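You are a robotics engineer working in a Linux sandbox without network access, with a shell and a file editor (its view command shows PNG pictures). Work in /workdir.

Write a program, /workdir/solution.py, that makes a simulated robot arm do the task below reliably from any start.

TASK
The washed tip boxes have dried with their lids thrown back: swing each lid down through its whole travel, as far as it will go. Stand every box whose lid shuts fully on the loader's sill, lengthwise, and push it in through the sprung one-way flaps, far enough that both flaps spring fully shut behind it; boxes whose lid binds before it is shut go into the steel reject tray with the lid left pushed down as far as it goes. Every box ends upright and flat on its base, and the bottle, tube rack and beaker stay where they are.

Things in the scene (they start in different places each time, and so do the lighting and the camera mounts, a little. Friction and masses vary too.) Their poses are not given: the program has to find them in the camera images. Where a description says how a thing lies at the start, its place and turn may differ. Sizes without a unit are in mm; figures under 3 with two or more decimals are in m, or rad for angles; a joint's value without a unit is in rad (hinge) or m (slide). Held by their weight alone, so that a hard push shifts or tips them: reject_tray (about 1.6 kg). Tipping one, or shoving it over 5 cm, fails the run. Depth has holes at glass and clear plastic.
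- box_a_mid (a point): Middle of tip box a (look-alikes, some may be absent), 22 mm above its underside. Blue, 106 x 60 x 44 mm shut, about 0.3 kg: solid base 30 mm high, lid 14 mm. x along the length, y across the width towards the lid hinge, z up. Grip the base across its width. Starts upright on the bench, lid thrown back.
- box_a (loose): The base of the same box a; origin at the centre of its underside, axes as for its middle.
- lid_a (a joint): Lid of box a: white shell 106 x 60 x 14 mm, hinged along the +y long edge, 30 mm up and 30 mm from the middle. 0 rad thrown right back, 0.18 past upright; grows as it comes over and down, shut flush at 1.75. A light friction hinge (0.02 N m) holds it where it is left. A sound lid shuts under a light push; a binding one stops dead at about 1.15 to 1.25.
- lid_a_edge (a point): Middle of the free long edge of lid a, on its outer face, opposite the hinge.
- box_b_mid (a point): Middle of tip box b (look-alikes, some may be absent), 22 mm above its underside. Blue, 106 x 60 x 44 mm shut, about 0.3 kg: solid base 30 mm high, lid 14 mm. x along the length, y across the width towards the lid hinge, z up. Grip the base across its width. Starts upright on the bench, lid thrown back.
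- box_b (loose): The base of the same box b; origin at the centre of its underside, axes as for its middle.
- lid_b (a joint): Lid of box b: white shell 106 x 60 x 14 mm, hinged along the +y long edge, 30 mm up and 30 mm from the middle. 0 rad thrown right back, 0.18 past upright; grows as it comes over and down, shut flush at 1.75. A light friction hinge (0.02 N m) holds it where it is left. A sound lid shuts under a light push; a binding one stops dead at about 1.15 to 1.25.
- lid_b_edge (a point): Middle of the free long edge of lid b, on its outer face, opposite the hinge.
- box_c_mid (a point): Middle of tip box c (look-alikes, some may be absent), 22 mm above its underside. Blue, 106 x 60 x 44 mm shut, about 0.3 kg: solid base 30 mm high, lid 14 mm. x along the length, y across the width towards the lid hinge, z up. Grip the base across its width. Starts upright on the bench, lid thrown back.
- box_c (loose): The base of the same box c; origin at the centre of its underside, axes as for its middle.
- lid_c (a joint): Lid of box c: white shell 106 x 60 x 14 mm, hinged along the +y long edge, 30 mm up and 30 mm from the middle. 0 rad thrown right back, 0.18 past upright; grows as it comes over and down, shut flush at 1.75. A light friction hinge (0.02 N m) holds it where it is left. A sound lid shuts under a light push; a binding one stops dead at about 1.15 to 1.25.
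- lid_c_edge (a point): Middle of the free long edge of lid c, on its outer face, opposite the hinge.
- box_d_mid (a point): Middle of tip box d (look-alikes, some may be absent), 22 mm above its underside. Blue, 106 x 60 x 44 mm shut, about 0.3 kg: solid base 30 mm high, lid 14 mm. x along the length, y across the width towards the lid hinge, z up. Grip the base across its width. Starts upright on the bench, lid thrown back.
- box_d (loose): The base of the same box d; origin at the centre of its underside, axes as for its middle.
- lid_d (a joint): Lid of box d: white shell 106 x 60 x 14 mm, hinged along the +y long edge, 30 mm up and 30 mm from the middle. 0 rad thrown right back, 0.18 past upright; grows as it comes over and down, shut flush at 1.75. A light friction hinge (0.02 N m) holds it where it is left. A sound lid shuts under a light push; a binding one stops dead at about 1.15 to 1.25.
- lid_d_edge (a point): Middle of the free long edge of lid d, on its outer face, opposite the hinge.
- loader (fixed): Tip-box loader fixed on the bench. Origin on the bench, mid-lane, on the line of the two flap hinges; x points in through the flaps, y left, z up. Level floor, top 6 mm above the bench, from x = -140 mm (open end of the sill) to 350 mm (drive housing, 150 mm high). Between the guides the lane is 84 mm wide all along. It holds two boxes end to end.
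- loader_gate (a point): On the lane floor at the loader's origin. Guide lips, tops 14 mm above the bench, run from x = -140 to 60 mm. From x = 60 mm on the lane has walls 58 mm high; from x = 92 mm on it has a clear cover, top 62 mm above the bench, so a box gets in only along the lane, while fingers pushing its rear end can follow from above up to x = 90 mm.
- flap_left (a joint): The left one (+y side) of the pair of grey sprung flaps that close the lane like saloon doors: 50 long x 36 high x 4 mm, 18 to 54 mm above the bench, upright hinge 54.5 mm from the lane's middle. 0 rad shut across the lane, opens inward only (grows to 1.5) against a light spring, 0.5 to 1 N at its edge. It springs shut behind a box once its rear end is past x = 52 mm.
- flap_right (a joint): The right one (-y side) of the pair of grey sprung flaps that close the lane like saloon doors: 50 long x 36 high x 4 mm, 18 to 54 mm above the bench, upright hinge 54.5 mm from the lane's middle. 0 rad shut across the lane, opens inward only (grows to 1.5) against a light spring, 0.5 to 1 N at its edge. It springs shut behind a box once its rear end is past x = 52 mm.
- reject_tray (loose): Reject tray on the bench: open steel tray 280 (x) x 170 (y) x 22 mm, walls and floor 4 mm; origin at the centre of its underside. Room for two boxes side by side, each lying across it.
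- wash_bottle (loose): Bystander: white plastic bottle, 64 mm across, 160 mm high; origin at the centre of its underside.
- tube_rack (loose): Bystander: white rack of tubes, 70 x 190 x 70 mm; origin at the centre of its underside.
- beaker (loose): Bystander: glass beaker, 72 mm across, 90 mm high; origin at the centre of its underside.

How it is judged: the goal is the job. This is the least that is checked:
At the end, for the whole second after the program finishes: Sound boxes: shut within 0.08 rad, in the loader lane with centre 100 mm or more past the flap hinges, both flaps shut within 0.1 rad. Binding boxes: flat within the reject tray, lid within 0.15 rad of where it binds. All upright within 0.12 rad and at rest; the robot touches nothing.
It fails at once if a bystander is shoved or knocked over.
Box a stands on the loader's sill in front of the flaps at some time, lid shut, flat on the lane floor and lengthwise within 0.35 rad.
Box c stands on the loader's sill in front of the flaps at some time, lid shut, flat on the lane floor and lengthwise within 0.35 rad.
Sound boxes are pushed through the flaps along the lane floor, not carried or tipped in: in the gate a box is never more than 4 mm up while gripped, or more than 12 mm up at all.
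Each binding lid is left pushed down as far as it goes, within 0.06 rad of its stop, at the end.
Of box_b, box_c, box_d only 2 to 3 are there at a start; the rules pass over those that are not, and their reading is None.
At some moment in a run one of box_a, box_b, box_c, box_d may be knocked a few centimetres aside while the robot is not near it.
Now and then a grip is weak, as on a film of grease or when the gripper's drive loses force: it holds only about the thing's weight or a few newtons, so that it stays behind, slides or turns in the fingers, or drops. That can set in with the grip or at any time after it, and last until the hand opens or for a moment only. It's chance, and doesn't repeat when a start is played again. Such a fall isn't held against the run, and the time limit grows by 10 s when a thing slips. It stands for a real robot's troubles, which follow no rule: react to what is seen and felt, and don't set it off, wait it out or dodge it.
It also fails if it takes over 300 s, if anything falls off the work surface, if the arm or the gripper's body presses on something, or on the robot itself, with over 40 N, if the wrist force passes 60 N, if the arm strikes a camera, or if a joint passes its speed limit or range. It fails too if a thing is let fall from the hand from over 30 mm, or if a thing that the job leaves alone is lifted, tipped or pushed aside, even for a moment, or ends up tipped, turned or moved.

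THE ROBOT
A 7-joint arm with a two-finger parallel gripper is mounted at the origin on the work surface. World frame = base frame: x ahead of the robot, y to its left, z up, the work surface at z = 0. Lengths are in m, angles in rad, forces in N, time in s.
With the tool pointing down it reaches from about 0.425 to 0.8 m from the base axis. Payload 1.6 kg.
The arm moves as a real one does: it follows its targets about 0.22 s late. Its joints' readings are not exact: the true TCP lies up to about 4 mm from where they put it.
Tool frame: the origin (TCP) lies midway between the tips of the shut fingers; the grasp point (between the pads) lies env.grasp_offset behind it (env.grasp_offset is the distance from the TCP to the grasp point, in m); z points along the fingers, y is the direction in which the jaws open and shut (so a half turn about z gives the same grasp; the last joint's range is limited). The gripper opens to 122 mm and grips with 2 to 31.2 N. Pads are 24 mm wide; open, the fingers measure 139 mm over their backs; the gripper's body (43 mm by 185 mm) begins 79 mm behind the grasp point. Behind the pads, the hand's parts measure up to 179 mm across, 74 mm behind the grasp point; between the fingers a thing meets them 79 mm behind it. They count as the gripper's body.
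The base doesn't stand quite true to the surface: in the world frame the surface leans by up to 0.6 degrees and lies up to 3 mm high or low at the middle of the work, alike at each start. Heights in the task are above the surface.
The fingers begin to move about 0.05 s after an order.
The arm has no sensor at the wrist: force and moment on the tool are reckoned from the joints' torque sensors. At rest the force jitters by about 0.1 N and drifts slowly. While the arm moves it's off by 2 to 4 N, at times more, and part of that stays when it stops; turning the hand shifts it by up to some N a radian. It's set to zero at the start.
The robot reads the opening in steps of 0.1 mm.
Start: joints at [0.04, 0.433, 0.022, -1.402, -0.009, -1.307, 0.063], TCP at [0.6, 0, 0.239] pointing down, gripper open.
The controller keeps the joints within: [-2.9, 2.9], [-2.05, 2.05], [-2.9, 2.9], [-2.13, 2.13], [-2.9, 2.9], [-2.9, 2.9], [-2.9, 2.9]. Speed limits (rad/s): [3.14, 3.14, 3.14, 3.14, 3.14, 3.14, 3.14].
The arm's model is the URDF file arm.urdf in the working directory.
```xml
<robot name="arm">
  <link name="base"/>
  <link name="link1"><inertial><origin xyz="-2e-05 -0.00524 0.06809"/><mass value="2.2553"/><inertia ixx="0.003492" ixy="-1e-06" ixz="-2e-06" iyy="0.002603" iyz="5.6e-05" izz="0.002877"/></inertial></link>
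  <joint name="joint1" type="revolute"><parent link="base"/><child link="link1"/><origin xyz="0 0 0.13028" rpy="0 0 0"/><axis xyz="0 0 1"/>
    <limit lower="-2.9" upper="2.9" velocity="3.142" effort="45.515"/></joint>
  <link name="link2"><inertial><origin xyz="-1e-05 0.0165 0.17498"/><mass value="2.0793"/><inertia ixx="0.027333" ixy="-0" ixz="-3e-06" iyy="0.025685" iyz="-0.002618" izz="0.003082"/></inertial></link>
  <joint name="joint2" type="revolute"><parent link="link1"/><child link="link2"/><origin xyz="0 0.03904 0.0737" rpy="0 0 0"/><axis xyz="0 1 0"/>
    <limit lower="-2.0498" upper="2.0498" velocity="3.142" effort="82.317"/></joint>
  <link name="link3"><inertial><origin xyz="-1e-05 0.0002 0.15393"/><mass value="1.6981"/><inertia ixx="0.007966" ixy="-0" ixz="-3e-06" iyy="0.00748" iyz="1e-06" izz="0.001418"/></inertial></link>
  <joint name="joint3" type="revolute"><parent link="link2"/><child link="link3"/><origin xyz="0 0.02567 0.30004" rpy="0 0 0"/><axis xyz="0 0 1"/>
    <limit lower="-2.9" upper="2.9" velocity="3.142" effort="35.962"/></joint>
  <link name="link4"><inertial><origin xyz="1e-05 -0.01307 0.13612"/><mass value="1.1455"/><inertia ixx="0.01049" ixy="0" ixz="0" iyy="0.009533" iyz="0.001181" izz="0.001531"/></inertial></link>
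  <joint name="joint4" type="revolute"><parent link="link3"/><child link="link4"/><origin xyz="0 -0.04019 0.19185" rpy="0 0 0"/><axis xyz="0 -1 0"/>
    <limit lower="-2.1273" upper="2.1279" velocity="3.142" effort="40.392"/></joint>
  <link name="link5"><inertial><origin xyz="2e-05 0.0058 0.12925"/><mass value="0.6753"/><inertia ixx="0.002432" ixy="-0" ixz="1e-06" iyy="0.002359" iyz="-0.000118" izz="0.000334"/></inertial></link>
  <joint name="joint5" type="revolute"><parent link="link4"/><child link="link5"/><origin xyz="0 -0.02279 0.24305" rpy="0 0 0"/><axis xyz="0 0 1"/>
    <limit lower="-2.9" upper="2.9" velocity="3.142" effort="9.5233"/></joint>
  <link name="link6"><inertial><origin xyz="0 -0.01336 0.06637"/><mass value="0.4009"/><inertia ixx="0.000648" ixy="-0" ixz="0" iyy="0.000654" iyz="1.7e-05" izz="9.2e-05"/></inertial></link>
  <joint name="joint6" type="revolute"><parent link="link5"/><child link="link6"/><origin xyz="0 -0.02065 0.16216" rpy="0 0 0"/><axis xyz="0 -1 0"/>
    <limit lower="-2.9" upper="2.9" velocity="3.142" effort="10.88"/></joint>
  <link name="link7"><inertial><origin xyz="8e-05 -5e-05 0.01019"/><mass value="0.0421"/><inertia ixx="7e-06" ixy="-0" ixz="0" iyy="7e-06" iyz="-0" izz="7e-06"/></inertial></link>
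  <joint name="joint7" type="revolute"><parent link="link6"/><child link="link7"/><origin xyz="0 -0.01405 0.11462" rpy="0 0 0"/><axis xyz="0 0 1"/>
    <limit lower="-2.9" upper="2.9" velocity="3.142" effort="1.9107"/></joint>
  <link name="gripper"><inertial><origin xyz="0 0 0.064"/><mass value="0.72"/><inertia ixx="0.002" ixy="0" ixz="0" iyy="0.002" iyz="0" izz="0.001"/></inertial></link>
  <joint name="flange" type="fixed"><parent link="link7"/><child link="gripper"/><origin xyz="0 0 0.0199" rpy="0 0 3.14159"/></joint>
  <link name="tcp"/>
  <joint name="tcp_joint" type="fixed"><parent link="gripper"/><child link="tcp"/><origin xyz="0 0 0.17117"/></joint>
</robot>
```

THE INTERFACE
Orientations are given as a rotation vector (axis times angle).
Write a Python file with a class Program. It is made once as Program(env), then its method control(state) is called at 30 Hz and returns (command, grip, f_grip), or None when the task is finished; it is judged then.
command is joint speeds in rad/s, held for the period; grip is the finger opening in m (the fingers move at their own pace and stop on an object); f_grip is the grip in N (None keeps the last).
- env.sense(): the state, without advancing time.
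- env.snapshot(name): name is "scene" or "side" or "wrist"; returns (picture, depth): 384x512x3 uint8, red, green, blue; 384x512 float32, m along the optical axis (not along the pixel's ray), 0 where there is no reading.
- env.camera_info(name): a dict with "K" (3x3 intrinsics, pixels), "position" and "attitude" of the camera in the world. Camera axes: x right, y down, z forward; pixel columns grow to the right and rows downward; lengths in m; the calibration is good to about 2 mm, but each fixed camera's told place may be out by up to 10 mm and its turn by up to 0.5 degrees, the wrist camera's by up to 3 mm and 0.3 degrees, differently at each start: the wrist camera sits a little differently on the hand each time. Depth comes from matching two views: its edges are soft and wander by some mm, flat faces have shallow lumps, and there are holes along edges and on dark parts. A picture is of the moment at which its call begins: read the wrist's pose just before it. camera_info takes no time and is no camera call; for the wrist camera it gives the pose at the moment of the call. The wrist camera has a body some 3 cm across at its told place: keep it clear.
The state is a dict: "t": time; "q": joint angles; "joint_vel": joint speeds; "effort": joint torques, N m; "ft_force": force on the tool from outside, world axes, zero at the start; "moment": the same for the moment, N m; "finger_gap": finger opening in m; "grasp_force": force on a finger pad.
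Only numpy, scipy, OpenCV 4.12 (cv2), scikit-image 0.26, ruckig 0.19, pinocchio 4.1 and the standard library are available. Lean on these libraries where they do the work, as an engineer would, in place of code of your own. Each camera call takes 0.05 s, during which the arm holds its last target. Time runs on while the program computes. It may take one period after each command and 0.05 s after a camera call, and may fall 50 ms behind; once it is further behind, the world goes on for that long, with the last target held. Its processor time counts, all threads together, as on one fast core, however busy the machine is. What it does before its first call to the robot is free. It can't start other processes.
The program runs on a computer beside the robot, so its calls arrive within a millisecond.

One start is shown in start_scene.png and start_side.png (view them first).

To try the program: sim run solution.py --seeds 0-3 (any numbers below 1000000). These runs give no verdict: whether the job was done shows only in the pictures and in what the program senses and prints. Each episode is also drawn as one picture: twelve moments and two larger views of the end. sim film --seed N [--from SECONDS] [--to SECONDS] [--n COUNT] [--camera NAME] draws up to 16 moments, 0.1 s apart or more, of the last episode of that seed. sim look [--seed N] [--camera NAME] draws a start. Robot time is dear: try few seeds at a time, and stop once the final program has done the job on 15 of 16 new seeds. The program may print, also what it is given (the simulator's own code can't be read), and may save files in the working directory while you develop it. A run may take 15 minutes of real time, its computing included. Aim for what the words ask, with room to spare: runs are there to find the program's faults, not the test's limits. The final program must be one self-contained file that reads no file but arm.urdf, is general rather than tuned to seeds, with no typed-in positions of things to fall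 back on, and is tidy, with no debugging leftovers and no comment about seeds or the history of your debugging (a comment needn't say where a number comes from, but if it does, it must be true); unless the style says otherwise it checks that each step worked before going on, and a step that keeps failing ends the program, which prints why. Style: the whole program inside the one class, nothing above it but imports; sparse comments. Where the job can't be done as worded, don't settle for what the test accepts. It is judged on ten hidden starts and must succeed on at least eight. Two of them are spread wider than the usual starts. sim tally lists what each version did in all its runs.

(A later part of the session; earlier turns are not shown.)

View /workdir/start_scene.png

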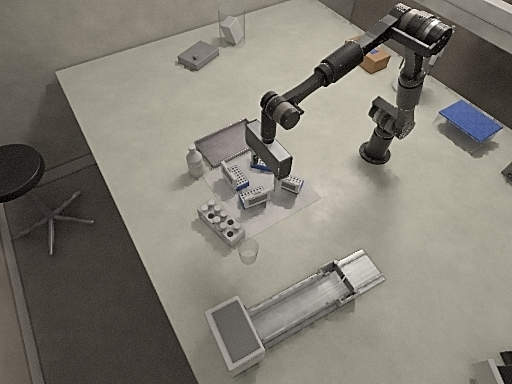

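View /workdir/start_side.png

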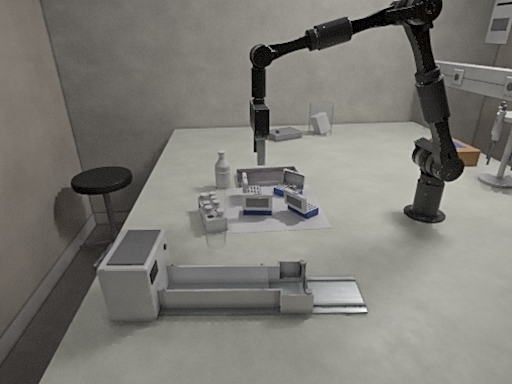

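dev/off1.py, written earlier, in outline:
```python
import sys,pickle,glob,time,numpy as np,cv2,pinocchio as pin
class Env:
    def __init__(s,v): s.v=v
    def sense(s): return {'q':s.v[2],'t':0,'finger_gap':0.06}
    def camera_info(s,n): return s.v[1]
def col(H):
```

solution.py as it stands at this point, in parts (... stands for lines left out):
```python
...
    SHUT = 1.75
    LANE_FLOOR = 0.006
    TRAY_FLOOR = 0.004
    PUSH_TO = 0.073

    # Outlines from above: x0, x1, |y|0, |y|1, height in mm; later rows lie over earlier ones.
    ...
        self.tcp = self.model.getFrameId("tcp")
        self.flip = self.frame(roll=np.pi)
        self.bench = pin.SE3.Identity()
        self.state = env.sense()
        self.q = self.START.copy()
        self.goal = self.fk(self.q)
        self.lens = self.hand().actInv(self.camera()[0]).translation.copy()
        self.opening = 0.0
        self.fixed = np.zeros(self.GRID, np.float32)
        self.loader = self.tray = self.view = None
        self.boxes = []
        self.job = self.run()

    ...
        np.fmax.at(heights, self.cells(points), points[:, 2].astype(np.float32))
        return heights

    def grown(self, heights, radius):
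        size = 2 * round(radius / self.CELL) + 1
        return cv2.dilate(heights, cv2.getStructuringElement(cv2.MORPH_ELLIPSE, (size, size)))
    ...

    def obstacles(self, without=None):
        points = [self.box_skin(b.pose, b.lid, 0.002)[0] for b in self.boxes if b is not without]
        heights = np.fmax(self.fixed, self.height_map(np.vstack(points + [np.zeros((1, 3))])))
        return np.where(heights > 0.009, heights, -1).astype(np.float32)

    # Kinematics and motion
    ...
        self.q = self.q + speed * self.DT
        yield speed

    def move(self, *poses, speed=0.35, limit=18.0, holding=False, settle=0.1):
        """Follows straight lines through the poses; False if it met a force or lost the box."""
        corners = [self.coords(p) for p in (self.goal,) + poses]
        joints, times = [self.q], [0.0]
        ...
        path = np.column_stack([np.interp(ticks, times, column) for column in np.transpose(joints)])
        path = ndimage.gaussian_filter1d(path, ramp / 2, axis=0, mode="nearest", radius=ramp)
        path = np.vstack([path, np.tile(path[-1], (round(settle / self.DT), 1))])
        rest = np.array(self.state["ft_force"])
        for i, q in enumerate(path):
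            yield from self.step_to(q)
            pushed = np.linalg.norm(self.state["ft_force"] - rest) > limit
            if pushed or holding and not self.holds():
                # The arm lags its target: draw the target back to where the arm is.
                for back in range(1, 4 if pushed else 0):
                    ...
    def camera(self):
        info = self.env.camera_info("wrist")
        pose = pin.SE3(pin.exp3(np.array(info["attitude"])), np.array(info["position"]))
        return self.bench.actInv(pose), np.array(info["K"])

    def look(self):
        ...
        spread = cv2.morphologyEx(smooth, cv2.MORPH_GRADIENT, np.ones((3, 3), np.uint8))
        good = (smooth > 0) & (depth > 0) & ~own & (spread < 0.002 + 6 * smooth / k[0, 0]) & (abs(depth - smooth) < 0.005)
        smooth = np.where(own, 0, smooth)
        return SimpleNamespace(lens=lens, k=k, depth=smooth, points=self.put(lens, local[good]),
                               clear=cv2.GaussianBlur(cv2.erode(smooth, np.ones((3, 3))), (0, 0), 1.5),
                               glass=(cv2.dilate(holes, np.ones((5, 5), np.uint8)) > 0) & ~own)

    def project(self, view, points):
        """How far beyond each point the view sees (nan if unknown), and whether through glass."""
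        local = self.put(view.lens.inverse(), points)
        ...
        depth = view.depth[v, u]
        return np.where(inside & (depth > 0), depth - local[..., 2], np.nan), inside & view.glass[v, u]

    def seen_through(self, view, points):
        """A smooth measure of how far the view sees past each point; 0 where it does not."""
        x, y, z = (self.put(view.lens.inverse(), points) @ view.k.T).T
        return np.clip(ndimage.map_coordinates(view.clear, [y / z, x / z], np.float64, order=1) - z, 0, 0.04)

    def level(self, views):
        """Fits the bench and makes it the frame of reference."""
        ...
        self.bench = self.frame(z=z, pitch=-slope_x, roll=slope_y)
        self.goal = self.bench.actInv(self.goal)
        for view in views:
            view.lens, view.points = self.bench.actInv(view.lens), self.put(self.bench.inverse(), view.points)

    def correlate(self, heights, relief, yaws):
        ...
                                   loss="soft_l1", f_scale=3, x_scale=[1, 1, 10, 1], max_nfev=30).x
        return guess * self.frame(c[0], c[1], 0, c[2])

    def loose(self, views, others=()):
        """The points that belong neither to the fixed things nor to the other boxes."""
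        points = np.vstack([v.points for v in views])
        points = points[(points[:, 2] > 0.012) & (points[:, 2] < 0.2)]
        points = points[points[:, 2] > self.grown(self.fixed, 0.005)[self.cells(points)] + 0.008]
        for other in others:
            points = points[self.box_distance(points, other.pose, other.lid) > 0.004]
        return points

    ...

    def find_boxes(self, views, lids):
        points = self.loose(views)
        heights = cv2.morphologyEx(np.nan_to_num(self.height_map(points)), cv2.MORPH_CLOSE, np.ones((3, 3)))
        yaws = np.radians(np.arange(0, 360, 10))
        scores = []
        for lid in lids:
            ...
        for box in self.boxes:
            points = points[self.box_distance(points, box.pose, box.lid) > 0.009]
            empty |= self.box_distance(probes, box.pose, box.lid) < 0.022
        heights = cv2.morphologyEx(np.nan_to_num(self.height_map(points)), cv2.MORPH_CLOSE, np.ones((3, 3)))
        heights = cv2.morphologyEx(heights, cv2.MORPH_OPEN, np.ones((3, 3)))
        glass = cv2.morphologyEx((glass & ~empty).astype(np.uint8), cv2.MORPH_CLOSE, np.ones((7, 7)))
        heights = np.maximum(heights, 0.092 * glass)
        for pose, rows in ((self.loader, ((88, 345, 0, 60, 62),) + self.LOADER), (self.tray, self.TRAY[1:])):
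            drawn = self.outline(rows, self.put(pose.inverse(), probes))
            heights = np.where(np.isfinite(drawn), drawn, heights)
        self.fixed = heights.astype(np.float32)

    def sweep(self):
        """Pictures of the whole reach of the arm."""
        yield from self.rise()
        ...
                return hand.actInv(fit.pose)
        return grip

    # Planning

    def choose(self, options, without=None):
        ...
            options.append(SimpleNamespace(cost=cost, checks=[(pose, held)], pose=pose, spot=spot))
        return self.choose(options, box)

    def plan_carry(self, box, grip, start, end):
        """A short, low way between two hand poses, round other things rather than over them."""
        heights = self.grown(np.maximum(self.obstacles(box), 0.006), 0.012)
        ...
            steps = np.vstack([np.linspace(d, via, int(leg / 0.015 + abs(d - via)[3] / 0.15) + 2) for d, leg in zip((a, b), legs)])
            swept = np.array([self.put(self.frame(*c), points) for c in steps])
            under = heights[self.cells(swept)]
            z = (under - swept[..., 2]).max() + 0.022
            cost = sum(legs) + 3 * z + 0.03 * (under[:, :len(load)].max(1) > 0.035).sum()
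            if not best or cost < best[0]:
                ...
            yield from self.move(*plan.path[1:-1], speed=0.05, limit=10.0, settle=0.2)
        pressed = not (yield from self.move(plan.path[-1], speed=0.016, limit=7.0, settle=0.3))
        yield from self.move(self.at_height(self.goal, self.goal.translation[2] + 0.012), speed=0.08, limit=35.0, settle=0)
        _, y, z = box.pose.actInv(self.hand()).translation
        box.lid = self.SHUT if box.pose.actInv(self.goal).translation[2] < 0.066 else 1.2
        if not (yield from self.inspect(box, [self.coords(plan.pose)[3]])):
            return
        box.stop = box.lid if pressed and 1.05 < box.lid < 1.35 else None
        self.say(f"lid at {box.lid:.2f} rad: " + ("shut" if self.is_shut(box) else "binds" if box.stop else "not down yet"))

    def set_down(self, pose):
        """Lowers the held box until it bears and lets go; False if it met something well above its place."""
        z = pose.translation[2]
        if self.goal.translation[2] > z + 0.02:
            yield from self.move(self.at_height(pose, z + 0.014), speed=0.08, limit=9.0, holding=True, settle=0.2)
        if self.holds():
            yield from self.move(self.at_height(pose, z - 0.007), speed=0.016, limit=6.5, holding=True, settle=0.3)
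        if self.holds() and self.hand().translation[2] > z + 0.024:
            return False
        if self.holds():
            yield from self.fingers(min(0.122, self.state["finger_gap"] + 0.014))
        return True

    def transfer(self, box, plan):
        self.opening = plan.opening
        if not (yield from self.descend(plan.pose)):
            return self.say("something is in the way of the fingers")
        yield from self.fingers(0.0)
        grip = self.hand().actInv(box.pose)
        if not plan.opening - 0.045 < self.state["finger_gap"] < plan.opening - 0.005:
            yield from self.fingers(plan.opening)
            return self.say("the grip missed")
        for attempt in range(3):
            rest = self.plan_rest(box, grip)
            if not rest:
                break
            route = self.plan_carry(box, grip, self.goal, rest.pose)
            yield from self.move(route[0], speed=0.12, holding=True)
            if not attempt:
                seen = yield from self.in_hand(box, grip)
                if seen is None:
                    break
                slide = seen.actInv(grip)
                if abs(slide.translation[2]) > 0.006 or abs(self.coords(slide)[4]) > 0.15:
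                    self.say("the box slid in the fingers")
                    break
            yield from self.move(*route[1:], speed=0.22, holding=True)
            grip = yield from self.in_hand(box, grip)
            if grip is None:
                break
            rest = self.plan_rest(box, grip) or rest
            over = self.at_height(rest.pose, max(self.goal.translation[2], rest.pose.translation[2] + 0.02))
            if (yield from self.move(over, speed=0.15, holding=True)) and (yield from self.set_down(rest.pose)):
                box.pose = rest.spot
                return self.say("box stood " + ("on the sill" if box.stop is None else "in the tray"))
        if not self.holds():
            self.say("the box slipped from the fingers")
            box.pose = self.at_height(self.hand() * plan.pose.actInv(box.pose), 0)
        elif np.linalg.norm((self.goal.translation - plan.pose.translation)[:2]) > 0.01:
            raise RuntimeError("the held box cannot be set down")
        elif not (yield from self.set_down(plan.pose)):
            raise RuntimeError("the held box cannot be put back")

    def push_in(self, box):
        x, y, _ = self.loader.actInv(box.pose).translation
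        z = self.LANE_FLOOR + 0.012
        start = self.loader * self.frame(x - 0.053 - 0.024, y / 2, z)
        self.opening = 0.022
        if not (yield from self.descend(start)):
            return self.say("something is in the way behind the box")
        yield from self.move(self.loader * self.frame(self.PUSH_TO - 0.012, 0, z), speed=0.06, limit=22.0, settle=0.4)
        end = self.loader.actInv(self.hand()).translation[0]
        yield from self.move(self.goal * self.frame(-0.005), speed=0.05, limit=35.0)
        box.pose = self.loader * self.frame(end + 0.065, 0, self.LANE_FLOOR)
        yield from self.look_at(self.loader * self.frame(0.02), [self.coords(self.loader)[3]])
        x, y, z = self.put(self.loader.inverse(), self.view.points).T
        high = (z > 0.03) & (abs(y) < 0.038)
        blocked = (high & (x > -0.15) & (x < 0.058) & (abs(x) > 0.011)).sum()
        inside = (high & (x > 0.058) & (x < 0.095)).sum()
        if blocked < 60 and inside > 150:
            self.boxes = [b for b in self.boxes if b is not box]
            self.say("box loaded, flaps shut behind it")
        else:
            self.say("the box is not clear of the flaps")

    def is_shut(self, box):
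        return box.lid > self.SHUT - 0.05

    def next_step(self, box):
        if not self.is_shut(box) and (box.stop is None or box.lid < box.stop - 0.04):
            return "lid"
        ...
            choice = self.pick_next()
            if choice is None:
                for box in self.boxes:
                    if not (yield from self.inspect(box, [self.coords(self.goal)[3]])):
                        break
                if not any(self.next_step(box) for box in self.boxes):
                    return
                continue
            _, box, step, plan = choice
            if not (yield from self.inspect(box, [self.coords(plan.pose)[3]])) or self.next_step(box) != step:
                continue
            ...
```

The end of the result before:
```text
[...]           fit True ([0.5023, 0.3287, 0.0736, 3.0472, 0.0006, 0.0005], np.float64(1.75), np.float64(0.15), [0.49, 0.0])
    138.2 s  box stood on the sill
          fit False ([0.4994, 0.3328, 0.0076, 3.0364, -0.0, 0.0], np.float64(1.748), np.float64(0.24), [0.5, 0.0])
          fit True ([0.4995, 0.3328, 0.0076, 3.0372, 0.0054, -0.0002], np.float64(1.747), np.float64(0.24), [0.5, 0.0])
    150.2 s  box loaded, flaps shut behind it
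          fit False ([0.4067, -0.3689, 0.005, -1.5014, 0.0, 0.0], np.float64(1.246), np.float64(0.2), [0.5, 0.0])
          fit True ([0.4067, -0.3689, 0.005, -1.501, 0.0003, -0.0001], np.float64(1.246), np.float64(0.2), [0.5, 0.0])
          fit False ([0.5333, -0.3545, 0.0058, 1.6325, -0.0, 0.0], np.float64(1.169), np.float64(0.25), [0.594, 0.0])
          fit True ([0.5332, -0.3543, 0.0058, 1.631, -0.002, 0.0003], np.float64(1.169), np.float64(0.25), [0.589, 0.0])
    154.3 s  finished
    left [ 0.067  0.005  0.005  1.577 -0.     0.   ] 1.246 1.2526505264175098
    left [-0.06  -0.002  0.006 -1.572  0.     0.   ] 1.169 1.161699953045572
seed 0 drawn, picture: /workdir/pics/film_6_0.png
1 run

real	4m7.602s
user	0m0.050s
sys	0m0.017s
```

View /workdir/pics/film_6_0.png

```bash
cd /workdir; cat > dev/plot.py <<'E'
import pickle,sys,numpy as np,cv2
L,shots,B=pickle.load(open('dev/data/r_%s.pkl'%sys.argv[1],'rb'))
t0,t1=float(sys.argv[2]),float(sys.argv[3]); L=L[(L[:,0]>=t0)&(L[:,0]<=t1)]
def panel(cols,lo,hi,name,step):
    im=np.full((280,1900,3),255,np.uint8); X=((L[:,0]-t0)/(t1-t0)*1900).astype(int)
    for y in np.arange(lo,hi,step): Y=int((hi-y)/(hi-lo)*280); im[min(Y,279)]=215; cv2.putText(im,'%g'%y,(0,Y),0,0.4,(0,0,0))
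    for t in np.arange(np.ceil(t0),t1,1 if t1-t0<40 else 5): x=int((t-t0)/(t1-t0)*1900); im[:,x]=225; cv2.putText(im,'%g'%t,(x,10),0,0.4,(0,0,0))
    for c,k in zip(cols,[(255,0,0),(0,150,0),(0,0,255)]): cv2.polylines(im,[np.c_[X,((hi-c)/(hi-lo)*280).astype(int)]],False,k)
    cv2.putText(im,name,(40,30),0,0.6,(0,0,0)); return im
cv2.imwrite('dev/v.png',np.vstack([panel([L[:,3]*1000,L[:,9]*1000],0,120,'z',10),panel(L[:,13:16].T,-15,20,'F',5),panel([L[:,16]*1000,L[:,17]],0,125,'gap,gf',10),panel(((L[:,1:4]-L[:,7:10])*1000).T,-10,10,'err',2)]))
E
python dev/plot.py 955809 15 100
```

View /workdir/dev/v.png

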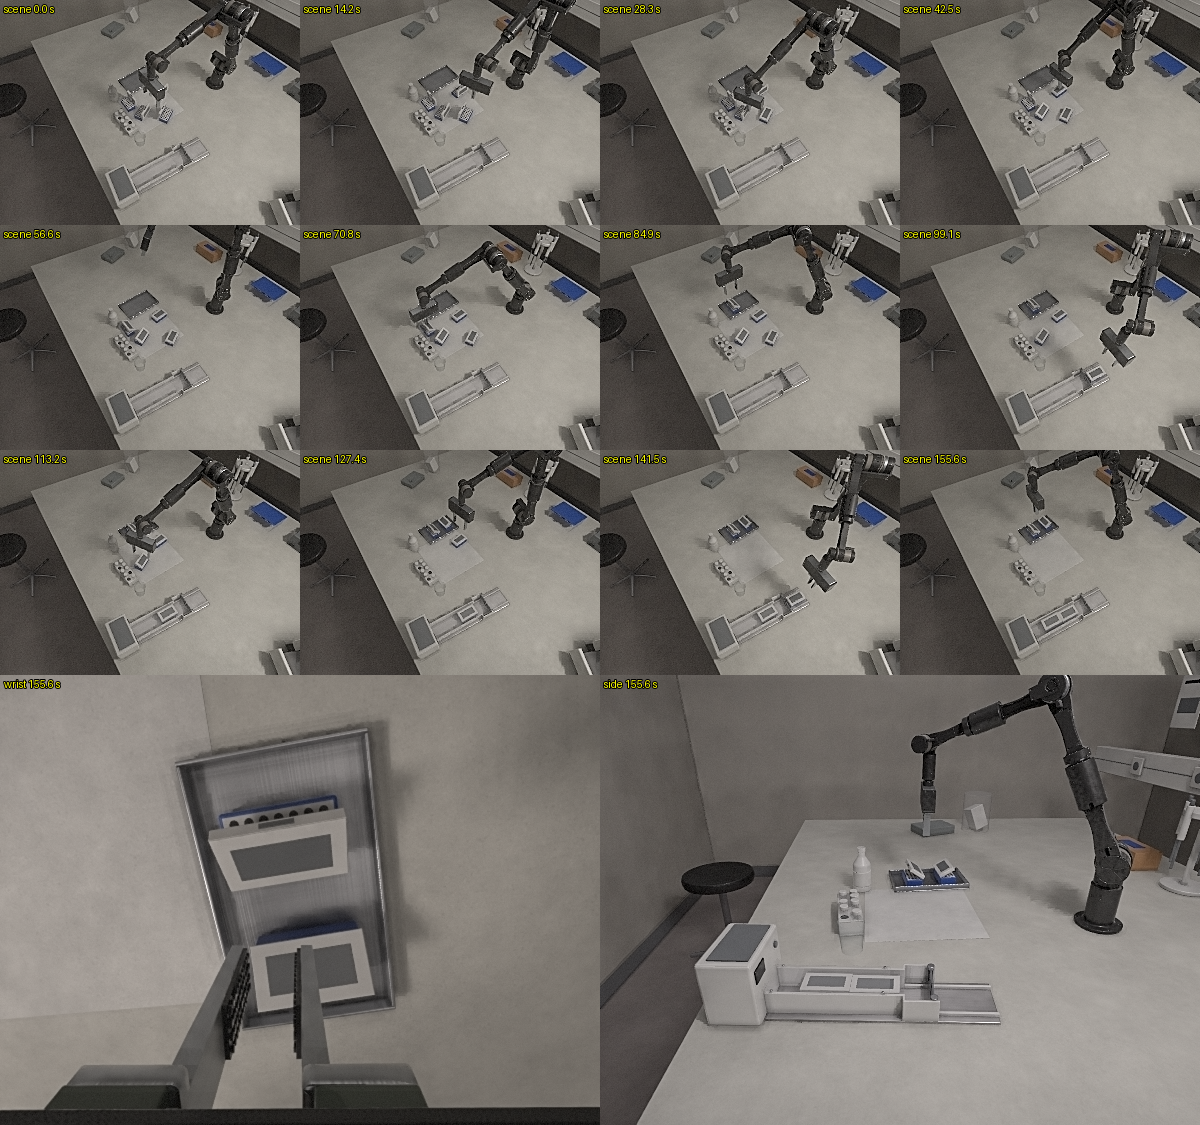

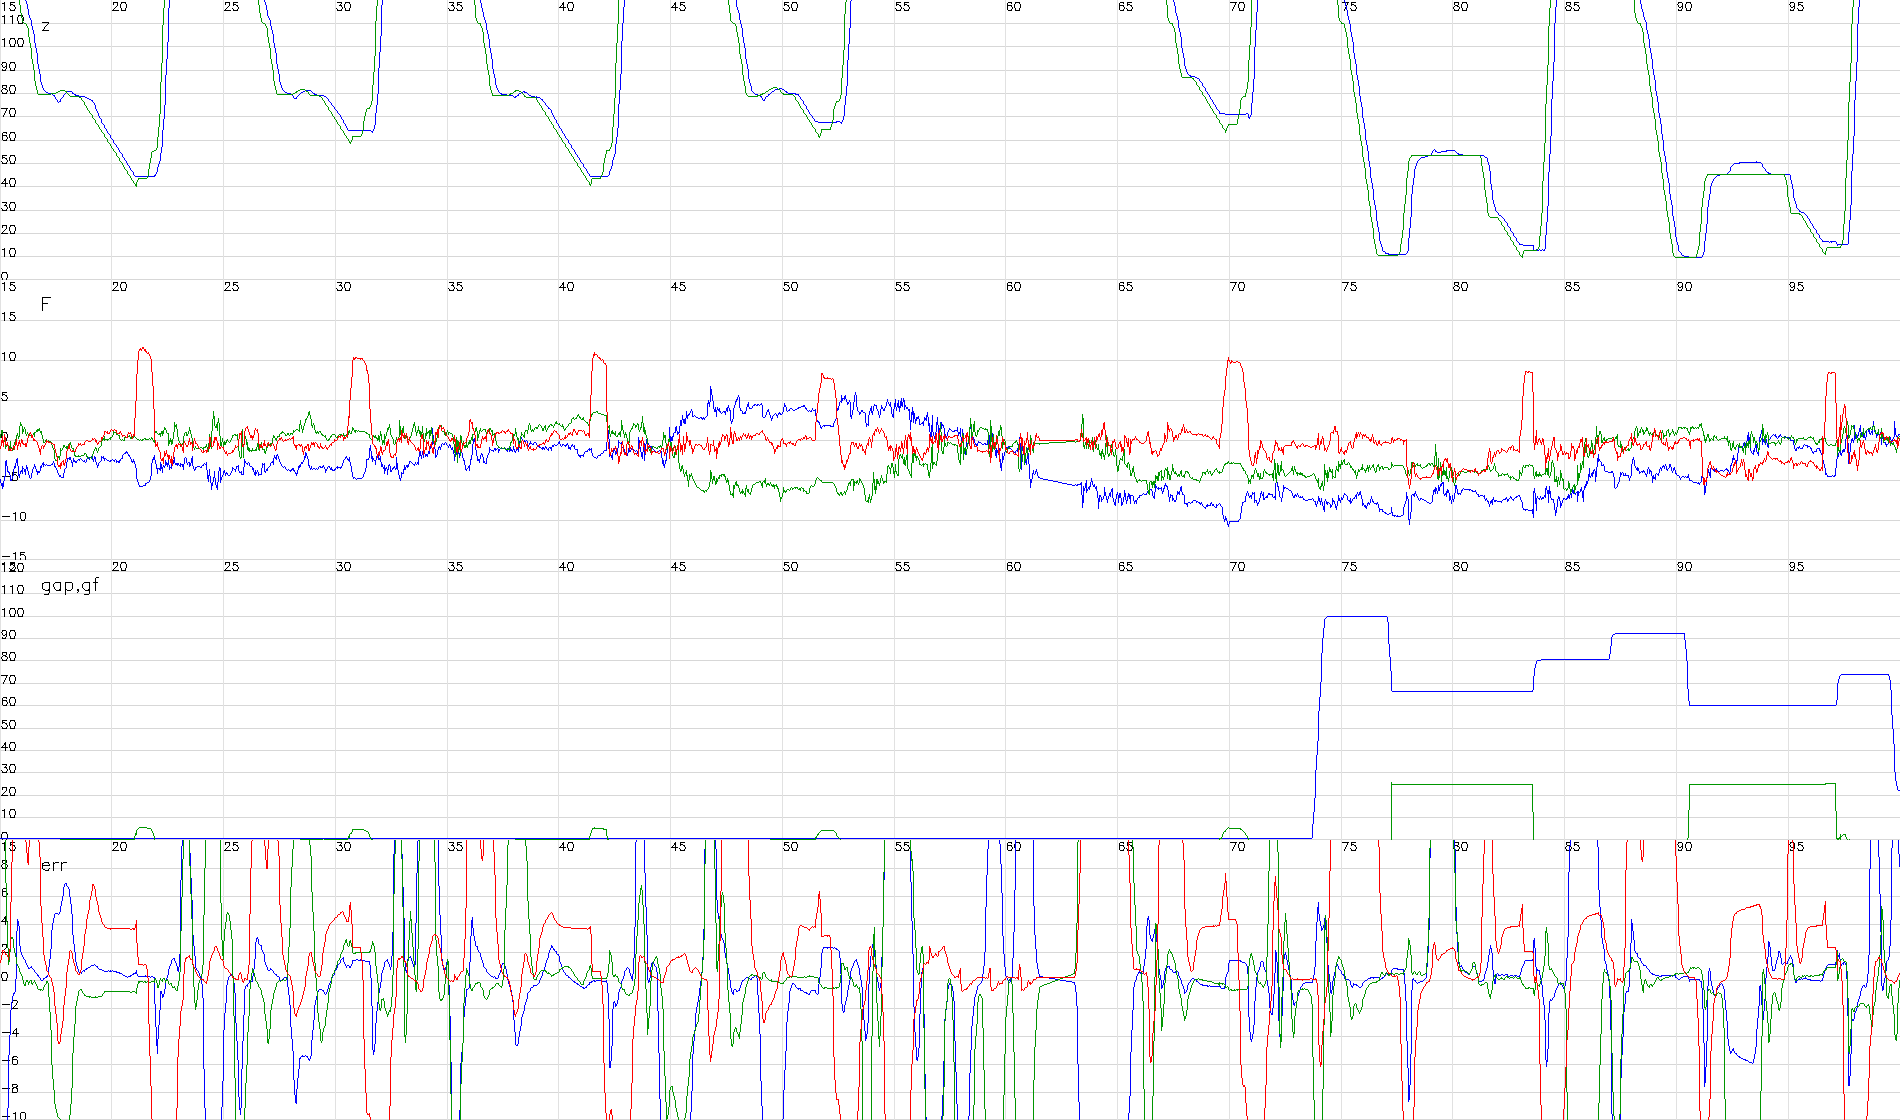

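```bash
cd /workdir; python - <<'E'
s=open('solution.py').read()
def rep(a,b):
    global s
    assert s.count(a)==1,a
    s=s.replace(a,b)
def between(a,b,new):
    global s
    i=s.index(a); j=s.index(b,i); s=s[:i]+new+s[j:]
rep("TRIES = 5","TRIES = 7")
rep("PUSH_TO = 0.073","PUSH_TO = 0.076")
rep("        self.state = env.sense()\n","        self.mount_error = np.zeros(3)\n        self.state = env.sense()\n")
rep("        self.loader = self.tray = self.view = None\n","        self.stray = np.zeros(self.GRID, np.float32)\n        self.loader = self.tray = self.marks = None\n")
rep('''        heights = np.fmax(self.fixed, self.height_map(np.vstack(points + [np.zeros((1, 3))])))
''','''        heights = np.fmax(np.maximum(self.fixed, self.stray), self.height_map(np.vstack(points + [np.zeros((1, 3))])))
''')
rep('''    def grown(self''','''    def solid_map(self, points):
        heights = cv2.morphologyEx(np.nan_to_num(self.height_map(points)), cv2.MORPH_CLOSE, np.ones((3, 3)))
        return cv2.morphologyEx(heights, cv2.MORPH_OPEN, np.ones((3, 3)))

    def grown(self''')
rep('''        heights = cv2.morphologyEx(np.nan_to_num(self.height_map(points)), cv2.MORPH_CLOSE, np.ones((3, 3)))
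        heights = cv2.morphologyEx(heights, cv2.MORPH_OPEN, np.ones((3, 3)))
        glass =''','''        glass =''')
rep("heights = np.maximum(heights, 0.092 * glass)","heights = np.maximum(self.solid_map(points), 0.092 * glass)")
rep('''        heights = cv2.morphologyEx(np.nan_to_num(self.height_map(points)), cv2.MORPH_CLOSE, np.ones((3, 3)))
        yaws''','''        heights = self.solid_map(points)
        yaws''')
rep('''limit=18.0, holding=False, settle=0.1):
        """Follows straight lines through the poses; False if it met a force or lost the box."""''','''limit=18.0, holding=False, settle=0.1):
        """Follows straight lines through the poses; False if it met a force or the held box slipped."""''')
rep('''        rest = np.array(self.state["ft_force"])
''','''        rest = np.array(self.state["ft_force"])
        limit += 4 * np.ptp(corners, axis=0)[3:].sum()  # turning the hand shifts the force reading
''')
rep("if pushed or holding and not self.holds():","if pushed or holding and (not self.holds() or i % 9 == 8 and self.has_slid()):")
rep('''        return self.bench.actInv(pose), np.array(info["K"])''','''        pose = self.bench.actInv(pose)
        return self.frame(*-self.hand().rotation @ self.mount_error) * pose, np.array(info["K"])''')
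rep("return SimpleNamespace(lens=lens, k=k,","return SimpleNamespace(hand=hand, lens=lens, k=k,")
between("    def project(self","    def seen_through",'''    def pixels(self, view, points):
        """Row, column and depth of each point."""
        x, y, z = (self.put(view.lens.inverse(), points) @ view.k.T).T
        return (y / np.maximum(z, 1e-3)).T, (x / np.maximum(z, 1e-3)).T, z.T

    def project(self, view, points):
        """How far beyond each point the view sees (nan if unknown), and whether through glass."""
        v, u, z = self.pixels(view, points)
        depth, glass = (ndimage.map_coordinates(image, [v, u], order=0) for image in (view.depth, view.glass))
        return np.where(depth > 0, depth - z, np.nan), glass

''')
rep('''        x, y, z = (self.put(view.lens.inverse(), points) @ view.k.T).T
        return np.clip(ndimage.map_coordinates(view.clear, [y / z, x / z], np.float64, order=1) - z, 0, 0.04)
''','''        v, u, z = self.pixels(view, points)
        return np.clip(ndimage.map_coordinates(view.clear, [v, u], np.float64, order=1) - z, 0, 0.04)

    def shift(self, view, motion):
        view.lens, view.points = motion * view.lens, self.put(motion, view.points)
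''')
rep("            view.lens, view.points = self.bench.actInv(view.lens), self.put(self.bench.inverse(), view.points)","            self.shift(view, self.bench.inverse())")
between("    def sweep(self","    # Planning",'''    def changed(self, views):
        """Whether one view sees through a thing that another shows."""
        things = [v.points[(v.points[:, 2] > 0.026) & (v.points[:, 2] < 0.1)] for v in views]
        return max((self.seen_through(view, points) > 0.02).sum() for view in views for points in things) > 300

    def sweep(self):
        """Pictures of the whole reach of the arm, taken again if something moved meanwhile."""
        yield from self.rise()
        self.opening = 0.0
        for _ in range(2):
            views = []
            for bearing in np.linspace(0.84, -0.84, 5) * (1 if self.goal.translation[1] > 0.05 else -1):
                yield from self.must_move(self.frame(yaw=bearing) * self.frame(0.57, 0, 0.37, 0, -0.29), speed=0.45)
                views.append((yield from self.look()))
            if not self.changed(views):
                break
        return views

    def look_at(self, pose, yaw):
        """A picture from above the pose, with the hand at the given yaw if it can reach that."""
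        x, y, _ = pose.translation
        spots = [self.frame(x, y, self.CRUISE, turn) * self.frame(-0.046) for turn in (yaw, np.arctan2(y, x))]
        spot = next(filter(self.reached, spots), None)
        if spot is None:
            raise RuntimeError("something to be looked at is out of reach")
        yield from self.rise()
        yield from self.must_move(spot)
        return (yield from self.look())

    def measure_loader(self):
        """Two views a half turn apart give both the loader's pose and the camera mount's error."""
        gate = self.loader * self.frame(-0.02)
        bearing = np.arctan2(gate.translation[1], gate.translation[0])
        rows, places, yaws = [], [], []
        for side in (1, -1):
            view = yield from self.look_at(gate, bearing + side * np.pi / 2)
            seen = self.find_fixture("loader", self.height_map(view.points), self.LOADER, 0.025, self.loader)
            rows.append(np.c_[np.eye(2), view.hand.rotation[:2, :2]])
            places.append(seen.translation[:2])
            yaws.append(pin.log3(self.loader.actInv(seen).rotation)[2])
        x, y, *error = np.linalg.lstsq(np.vstack(rows), np.concatenate(places), rcond=0.1)[0]
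        if np.linalg.norm(error) > 0.01:
            raise RuntimeError("two views of the loader disagree")
        self.loader = self.frame(x, y, 0, self.coords(self.loader)[3] + np.mean(yaws))
        self.mount_error = np.r_[error, 0]

    def survey(self):
        views = yield from self.sweep()
        self.level(views)
        heights = self.height_map(np.vstack([v.points for v in views]))
        self.loader = self.find_fixture("loader", heights, self.LOADER, 0.025)
        yield from self.measure_loader()
        for view in views:
            self.shift(view, self.frame(*(view.hand.rotation @ self.mount_error) * (-1, -1, 0)))
        heights = self.height_map(np.vstack([v.points for v in views]))
        self.tray = self.find_fixture("tray", heights, self.TRAY, 0.016)
        self.boxes = self.find_boxes(views, [0.25])
        if len(self.boxes) < 3:
            raise RuntimeError(f"only {len(self.boxes)} boxes are in sight")
        self.map_fixed(views)
        self.say(f"found the loader, the tray and {len(self.boxes)} boxes")

    def search(self):
        """Finds all the boxes anew after one was not where it should be."""
        self.say("a box has moved: searching")
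        views = []
        for _ in range(2):
            views += yield from self.sweep()
            found = self.find_boxes(views, [0.2, 0.7, 1.2, self.SHUT])
            if len(found) == len(self.boxes):
                break
        else:
            raise RuntimeError(f"{len(found)} boxes are in sight where there should be {len(self.boxes)}")
        for new, old in itertools.product(found, self.boxes):
            if np.linalg.norm(old.pose.translation - new.pose.translation) < 0.02 and abs(old.lid - new.lid) < 0.1:
                new.stop = old.stop
        self.boxes = found
        self.stray[:] = 0

    def others(self, box):
        return [b for b in self.boxes if b is not box]

    def refit(self, box, yaw):
        """Updates the box from close by; returns the view, or None if the box is not there."""
        views = [(yield from self.look_at(box.pose, yaw))]
        fit = self.best_fit([(box.pose, box.lid)], self.loose(views, self.others(box)), views)
        if not fit:
            return None
        box.pose, box.lid = fit.pose, fit.lid
        self.stray = self.solid_map(self.loose(views, self.boxes, 0.01))
        return views[0]

    def inspect(self, box, yaw):
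        """Checks the box and its neighbours. False if one had moved and had to be searched for."""
        view = yield from self.refit(box, yaw)
        if view and all(self.agreement(b.pose, b.lid, [view])[1] < 0.2 for b in self.others(box)):
            return True
        yield from self.search()
        return False

    def in_hand(self, box, grip):
        """Measures the held box's pose in the hand, and marks its surface so that a slide will show."""
        view = yield from self.look()
        points = self.loose([view], self.others(box))
        self.marks = None
        for drop, pitch in itertools.product((0, 0.015, 0.03), (0, 0.4, -0.4)):
            fit = self.fit_box(view.hand * self.frame(z=-drop, pitch=pitch) * grip, box.lid, points, [view], True)
            if fit:
                surface = self.box_skin(fit.pose, fit.lid, 0.009)[0]
                self.marks = self.pixels(view, surface[abs(self.project(view, surface)[0]) < 0.002])
                self.stray = self.solid_map(self.loose([view], self.others(box) + [fit], 0.01))
                return view.hand.actInv(fit.pose)
        return grip

    def has_slid(self):
        if self.marks is None:
            return False
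        v, u, z = self.marks
        depth = ndimage.map_coordinates(self.env.snapshot("wrist")[1], [v, u], order=0)
        return (abs(depth - z)[depth > 0] > 0.006).sum() > 0.25 * len(z)

''')
rep("def loose(self, views, others=()):","def loose(self, views, others=(), margin=0.004):")
rep("other.pose, other.lid) > 0.004]","other.pose, other.lid) > margin]")
rep("max() + 0.022","max() + 0.027")
rep('''    def plan_carry(self''','''    def plan_drop_off(self, box, grip):
        """The hand pose that stands the held box straight below, if there is room there."""
        shape = self.box_skin(grip, box.lid, 0.008)[0]
        pose = self.at_height(self.goal, self.goal.translation[2] - self.put(self.goal, shape)[:, 2].min())
        held = np.vstack([self.hand_skin(self.state["finger_gap"] + 0.014), shape])
        return self.choose([SimpleNamespace(cost=0, checks=[(pose, held)], pose=pose)], box)

    def plan_carry(self''')
between("        _, y, z = box.pose.actInv","    def is_shut",'''        box.lid = self.SHUT if box.pose.actInv(self.goal).translation[2] < 0.066 else 1.2
        if not (yield from self.refit(box, self.coords(plan.pose)[3])):
            return (yield from self.search())
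        box.stop = box.lid if pressed and 1.05 < box.lid < 1.35 else None
        self.say(f"lid at {box.lid:.2f} rad: " + ("shut" if self.is_shut(box) else "binds" if box.stop else "not down yet"))

    def set_down(self, pose):
        """Lowers the held box until it bears and lets go; False if it met something well above its place."""
        z = pose.translation[2]
        if self.goal.translation[2] > z + 0.02:
            yield from self.move(self.at_height(pose, z + 0.014), speed=0.07, limit=9.0, settle=0.2)
        if self.holds() and self.state["ft_force"][2] < self.unloaded + 4:
            yield from self.move(self.at_height(pose, z - 0.007), speed=0.016, limit=6.5, settle=0.3)
        if self.holds() and self.hand().translation[2] > z + 0.04:
            return False
        if self.holds():
            yield from self.fingers(min(0.122, self.state["finger_gap"] + 0.014))
        return True

    def carry(self, box, grip):
        """Takes the held box to its place; False if it slipped or met something on the way."""
        rest = self.plan_rest(box, grip)
        if not rest:
            return False
        route = self.plan_carry(box, grip, self.goal, rest.pose)
        if not ((yield from self.move(route[0], speed=0.12, holding=True))
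                and (yield from self.move(*route[1:], speed=0.2, holding=True))):
            return False
        rest = self.plan_rest(box, (yield from self.in_hand(box, grip)))
        if not rest or np.linalg.norm((rest.pose.translation - self.goal.translation)[:2]) > 0.04:
            return False
        over = self.at_height(rest.pose, max(self.goal.translation[2], rest.pose.translation[2] + 0.02))
        if not ((yield from self.move(over, speed=0.15, holding=True)) and (yield from self.set_down(rest.pose))):
            return False
        box.pose = rest.spot
        return self.holds()

    def transfer(self, box, plan):
        self.opening = plan.opening
        if not (yield from self.descend(plan.pose)):
            return self.say("something is in the way of the fingers")
        yield from self.fingers(0.0)
        if not plan.opening - 0.045 < self.state["finger_gap"] < plan.opening - 0.005:
            yield from self.fingers(plan.opening)
            return self.say("the grip missed")
        grip = yield from self.in_hand(box, self.hand().actInv(box.pose))
        for _ in range(4):
            if (yield from self.carry(box, grip)):
                return self.say("box stood " + ("on the sill" if box.stop is None else "in the tray"))
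            if self.holds():
                grip = yield from self.in_hand(box, grip)
            x, y, _, yaw = self.coords(self.hand() * grip)[:4]
            box.pose = self.frame(x, y, 0, yaw)
            if not self.holds():
                self.say("the box slipped from the fingers")
                break
            spot = self.plan_drop_off(box, grip)
            if spot and (yield from self.set_down(spot.pose)):
                self.say("the carry went wrong: box set down for a new grip")
                break
        else:
            raise RuntimeError("the held box cannot be set down")
        yield from self.inspect(box, self.coords(self.goal)[3])

    def push_in(self, box):
        x, y, _ = self.loader.actInv(box.pose).translation
        z = self.LANE_FLOOR + 0.012
        self.opening = 0.022
        if not (yield from self.descend(self.loader * self.frame(x - 0.053 - 0.024, y / 2, z))):
            return self.say("something is in the way behind the box")
        yield from self.move(self.loader * self.frame(self.PUSH_TO - 0.012, 0, z), speed=0.06, limit=22.0, settle=0.4)
        rear = self.loader.actInv(self.hand()).translation[0] + 0.012
        yield from self.move(self.goal * self.frame(-0.005), speed=0.05, limit=35.0)
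        box.pose = self.loader * self.frame(rear + 0.053, 0, self.LANE_FLOOR)
        view = yield from self.look_at(self.loader * self.frame(0.02), self.coords(self.loader)[3])
        x, y, z = self.put(self.loader.inverse(), view.points).T
        gate = (z > 0.025) & (abs(y) < 0.038) & (x > -0.15) & (x < 0.058)
        flaps = [(gate & (abs(x) < 0.011) & (y * side > 0)).sum() for side in (1, -1)]
        if rear > 0.06 and min(flaps) > 10 and gate.sum() - sum(flaps) < 80:
            self.boxes = self.others(box)
            self.say("box loaded, flaps shut behind it")
        else:
            self.say("the box is not clear of the flaps")

''')
rep('''        if self.goal.translation[2] > z + 0.02:
            yield from self.move(self.at_height(pose, z + 0.014), speed=0.07, limit=9.0, settle=0.2)
        if self.holds() and self.state["ft_force"][2] < self.unloaded + 4:
''','''        free = self.goal.translation[2] < z + 0.02 or (
            yield from self.move(self.at_height(pose, z + 0.014), speed=0.07, limit=9.0, settle=0.2))
        if free and self.holds():
''')
rep("self.inspect(box, [self.coords(self.goal)[3]])","self.inspect(box, self.coords(self.goal)[3])")
rep("self.inspect(box, [self.coords(plan.pose)[3]])","self.inspect(box, self.coords(plan.pose)[3])")
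open('solution.py','w').write(s)
E
cat > dev/off3.py <<'E'
from off1 import *
from types import SimpleNamespace as NS
def load(tag):
    L,shots,B=pickle.load(open('dev/data/r_%s.pkl'%tag,'rb'))
    e=Env(('wrist',{'K':shots[0][3],'position':shots[0][2][:3,3],'attitude':pin.log3(shots[0][2][:3,:3])},L[0,-7:]))
    p=Program(e); p.lens=(np.linalg.inv(shots[0][1])@shots[0][2])[:3,3]
    def mk(i):
        t,h,l,k,d,g=shots[i]; return p.make_view(p.bench.actInv(pin.SE3(h)),p.bench.actInv(pin.SE3(l)),k,d,g)
    views=[mk(i) for i in range(5)]; p.level(views)
    H=p.height_map(np.vstack([v.points for v in views]))
    p.loader=p.find_fixture('l',H,p.LOADER,0.025); p.tray=p.find_fixture('t',H,p.TRAY,0.016)
    p.boxes=p.find_boxes(views,[0.25]); p.map_fixed(views)
    return p,mk,views,H,shots
def chg(p,views):
    things=[v.points[(v.points[:,2]>0.026)&(v.points[:,2]<0.1)] for v in views]
    return max((p.seen_through(view,pts)>0.02).sum() for view in views for pts in things)
if __name__=='__main__':
  p,mk,views,H,shots=load(sys.argv[1])
  print([round(s[0],1) for s in shots])
  print(p.coords(p.loader),[(round(b.cost,2),np.round(p.agreement(b.pose,b.lid,views),2)) for b in p.boxes],chg(p,views))
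  hi=[i for i,s in enumerate(shots) if s[1][2,3]>0.3]; 
  if len(hi)>5:
    v2=[mk(i) for i in hi[5:10]]; print('second',chg(p,v2),'mixed',chg(p,[views[2],v2[1],v2[2]]))
  for i,s in enumerate(shots):
    if abs(s[5]-0.022)<0.002:
        x,y,z=p.put(p.loader.inverse(),mk(i).points).T
        gate=(z>0.025)&(abs(y)<0.038)&(x>-0.15)&(x<0.058); fl=[(gate&(abs(x)<0.011)&(y*side>0)).sum() for side in (1,-1)]; print(s[0],fl,gate.sum()-sum(fl))
  cv2.imwrite('dev/v.png',cv2.resize(np.vstack([col(H),col(p.obstacles())]),None,fx=2,fy=2,interpolation=cv2.INTER_NEAREST))
E
export OMP_NUM_THREADS=1 OPENBLAS_NUM_THREADS=1;  python dev/off3.py 955809
```

View /workdir/dev/v.png

```text
[1.9, 3.2, 4.6, 6.0, 7.3, 11.8, 14.6, 23.9, 25.2, 33.4, 34.9, 44.2, 46.2, 54.3, 56.1, 57.5, 58.9, 60.2, 61.5, 66.0, 72.5, 73.5, 78.6, 80.5, 86.9, 91.9, 94.2, 99.4, 109.4, 111.5, 116.8, 119.8, 126.3, 131.6, 134.8, 140.2, 150.2, 153.1, 154.3]
[ 0.5704  0.3251  0.     -0.103   0.      0.    ] [(np.float64(0.8), array([0.72, 0.  ])), (np.float64(0.79), array([0.69, 0.02])), (np.float64(0.74), array([0.65, 0.01])), (np.float64(0.67), array([0.7 , 0.01]))] 31
second 19 mixed 3131
109.4 [np.int64(102), np.int64(111)] 0
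111.45 [np.int64(0), np.int64(0)] 0
150.225 [np.int64(97), np.int64(123)] 0
153.075 [np.int64(0), np.int64(0)] 0
154.2917 [np.int64(0), np.int64(0)] 0
```

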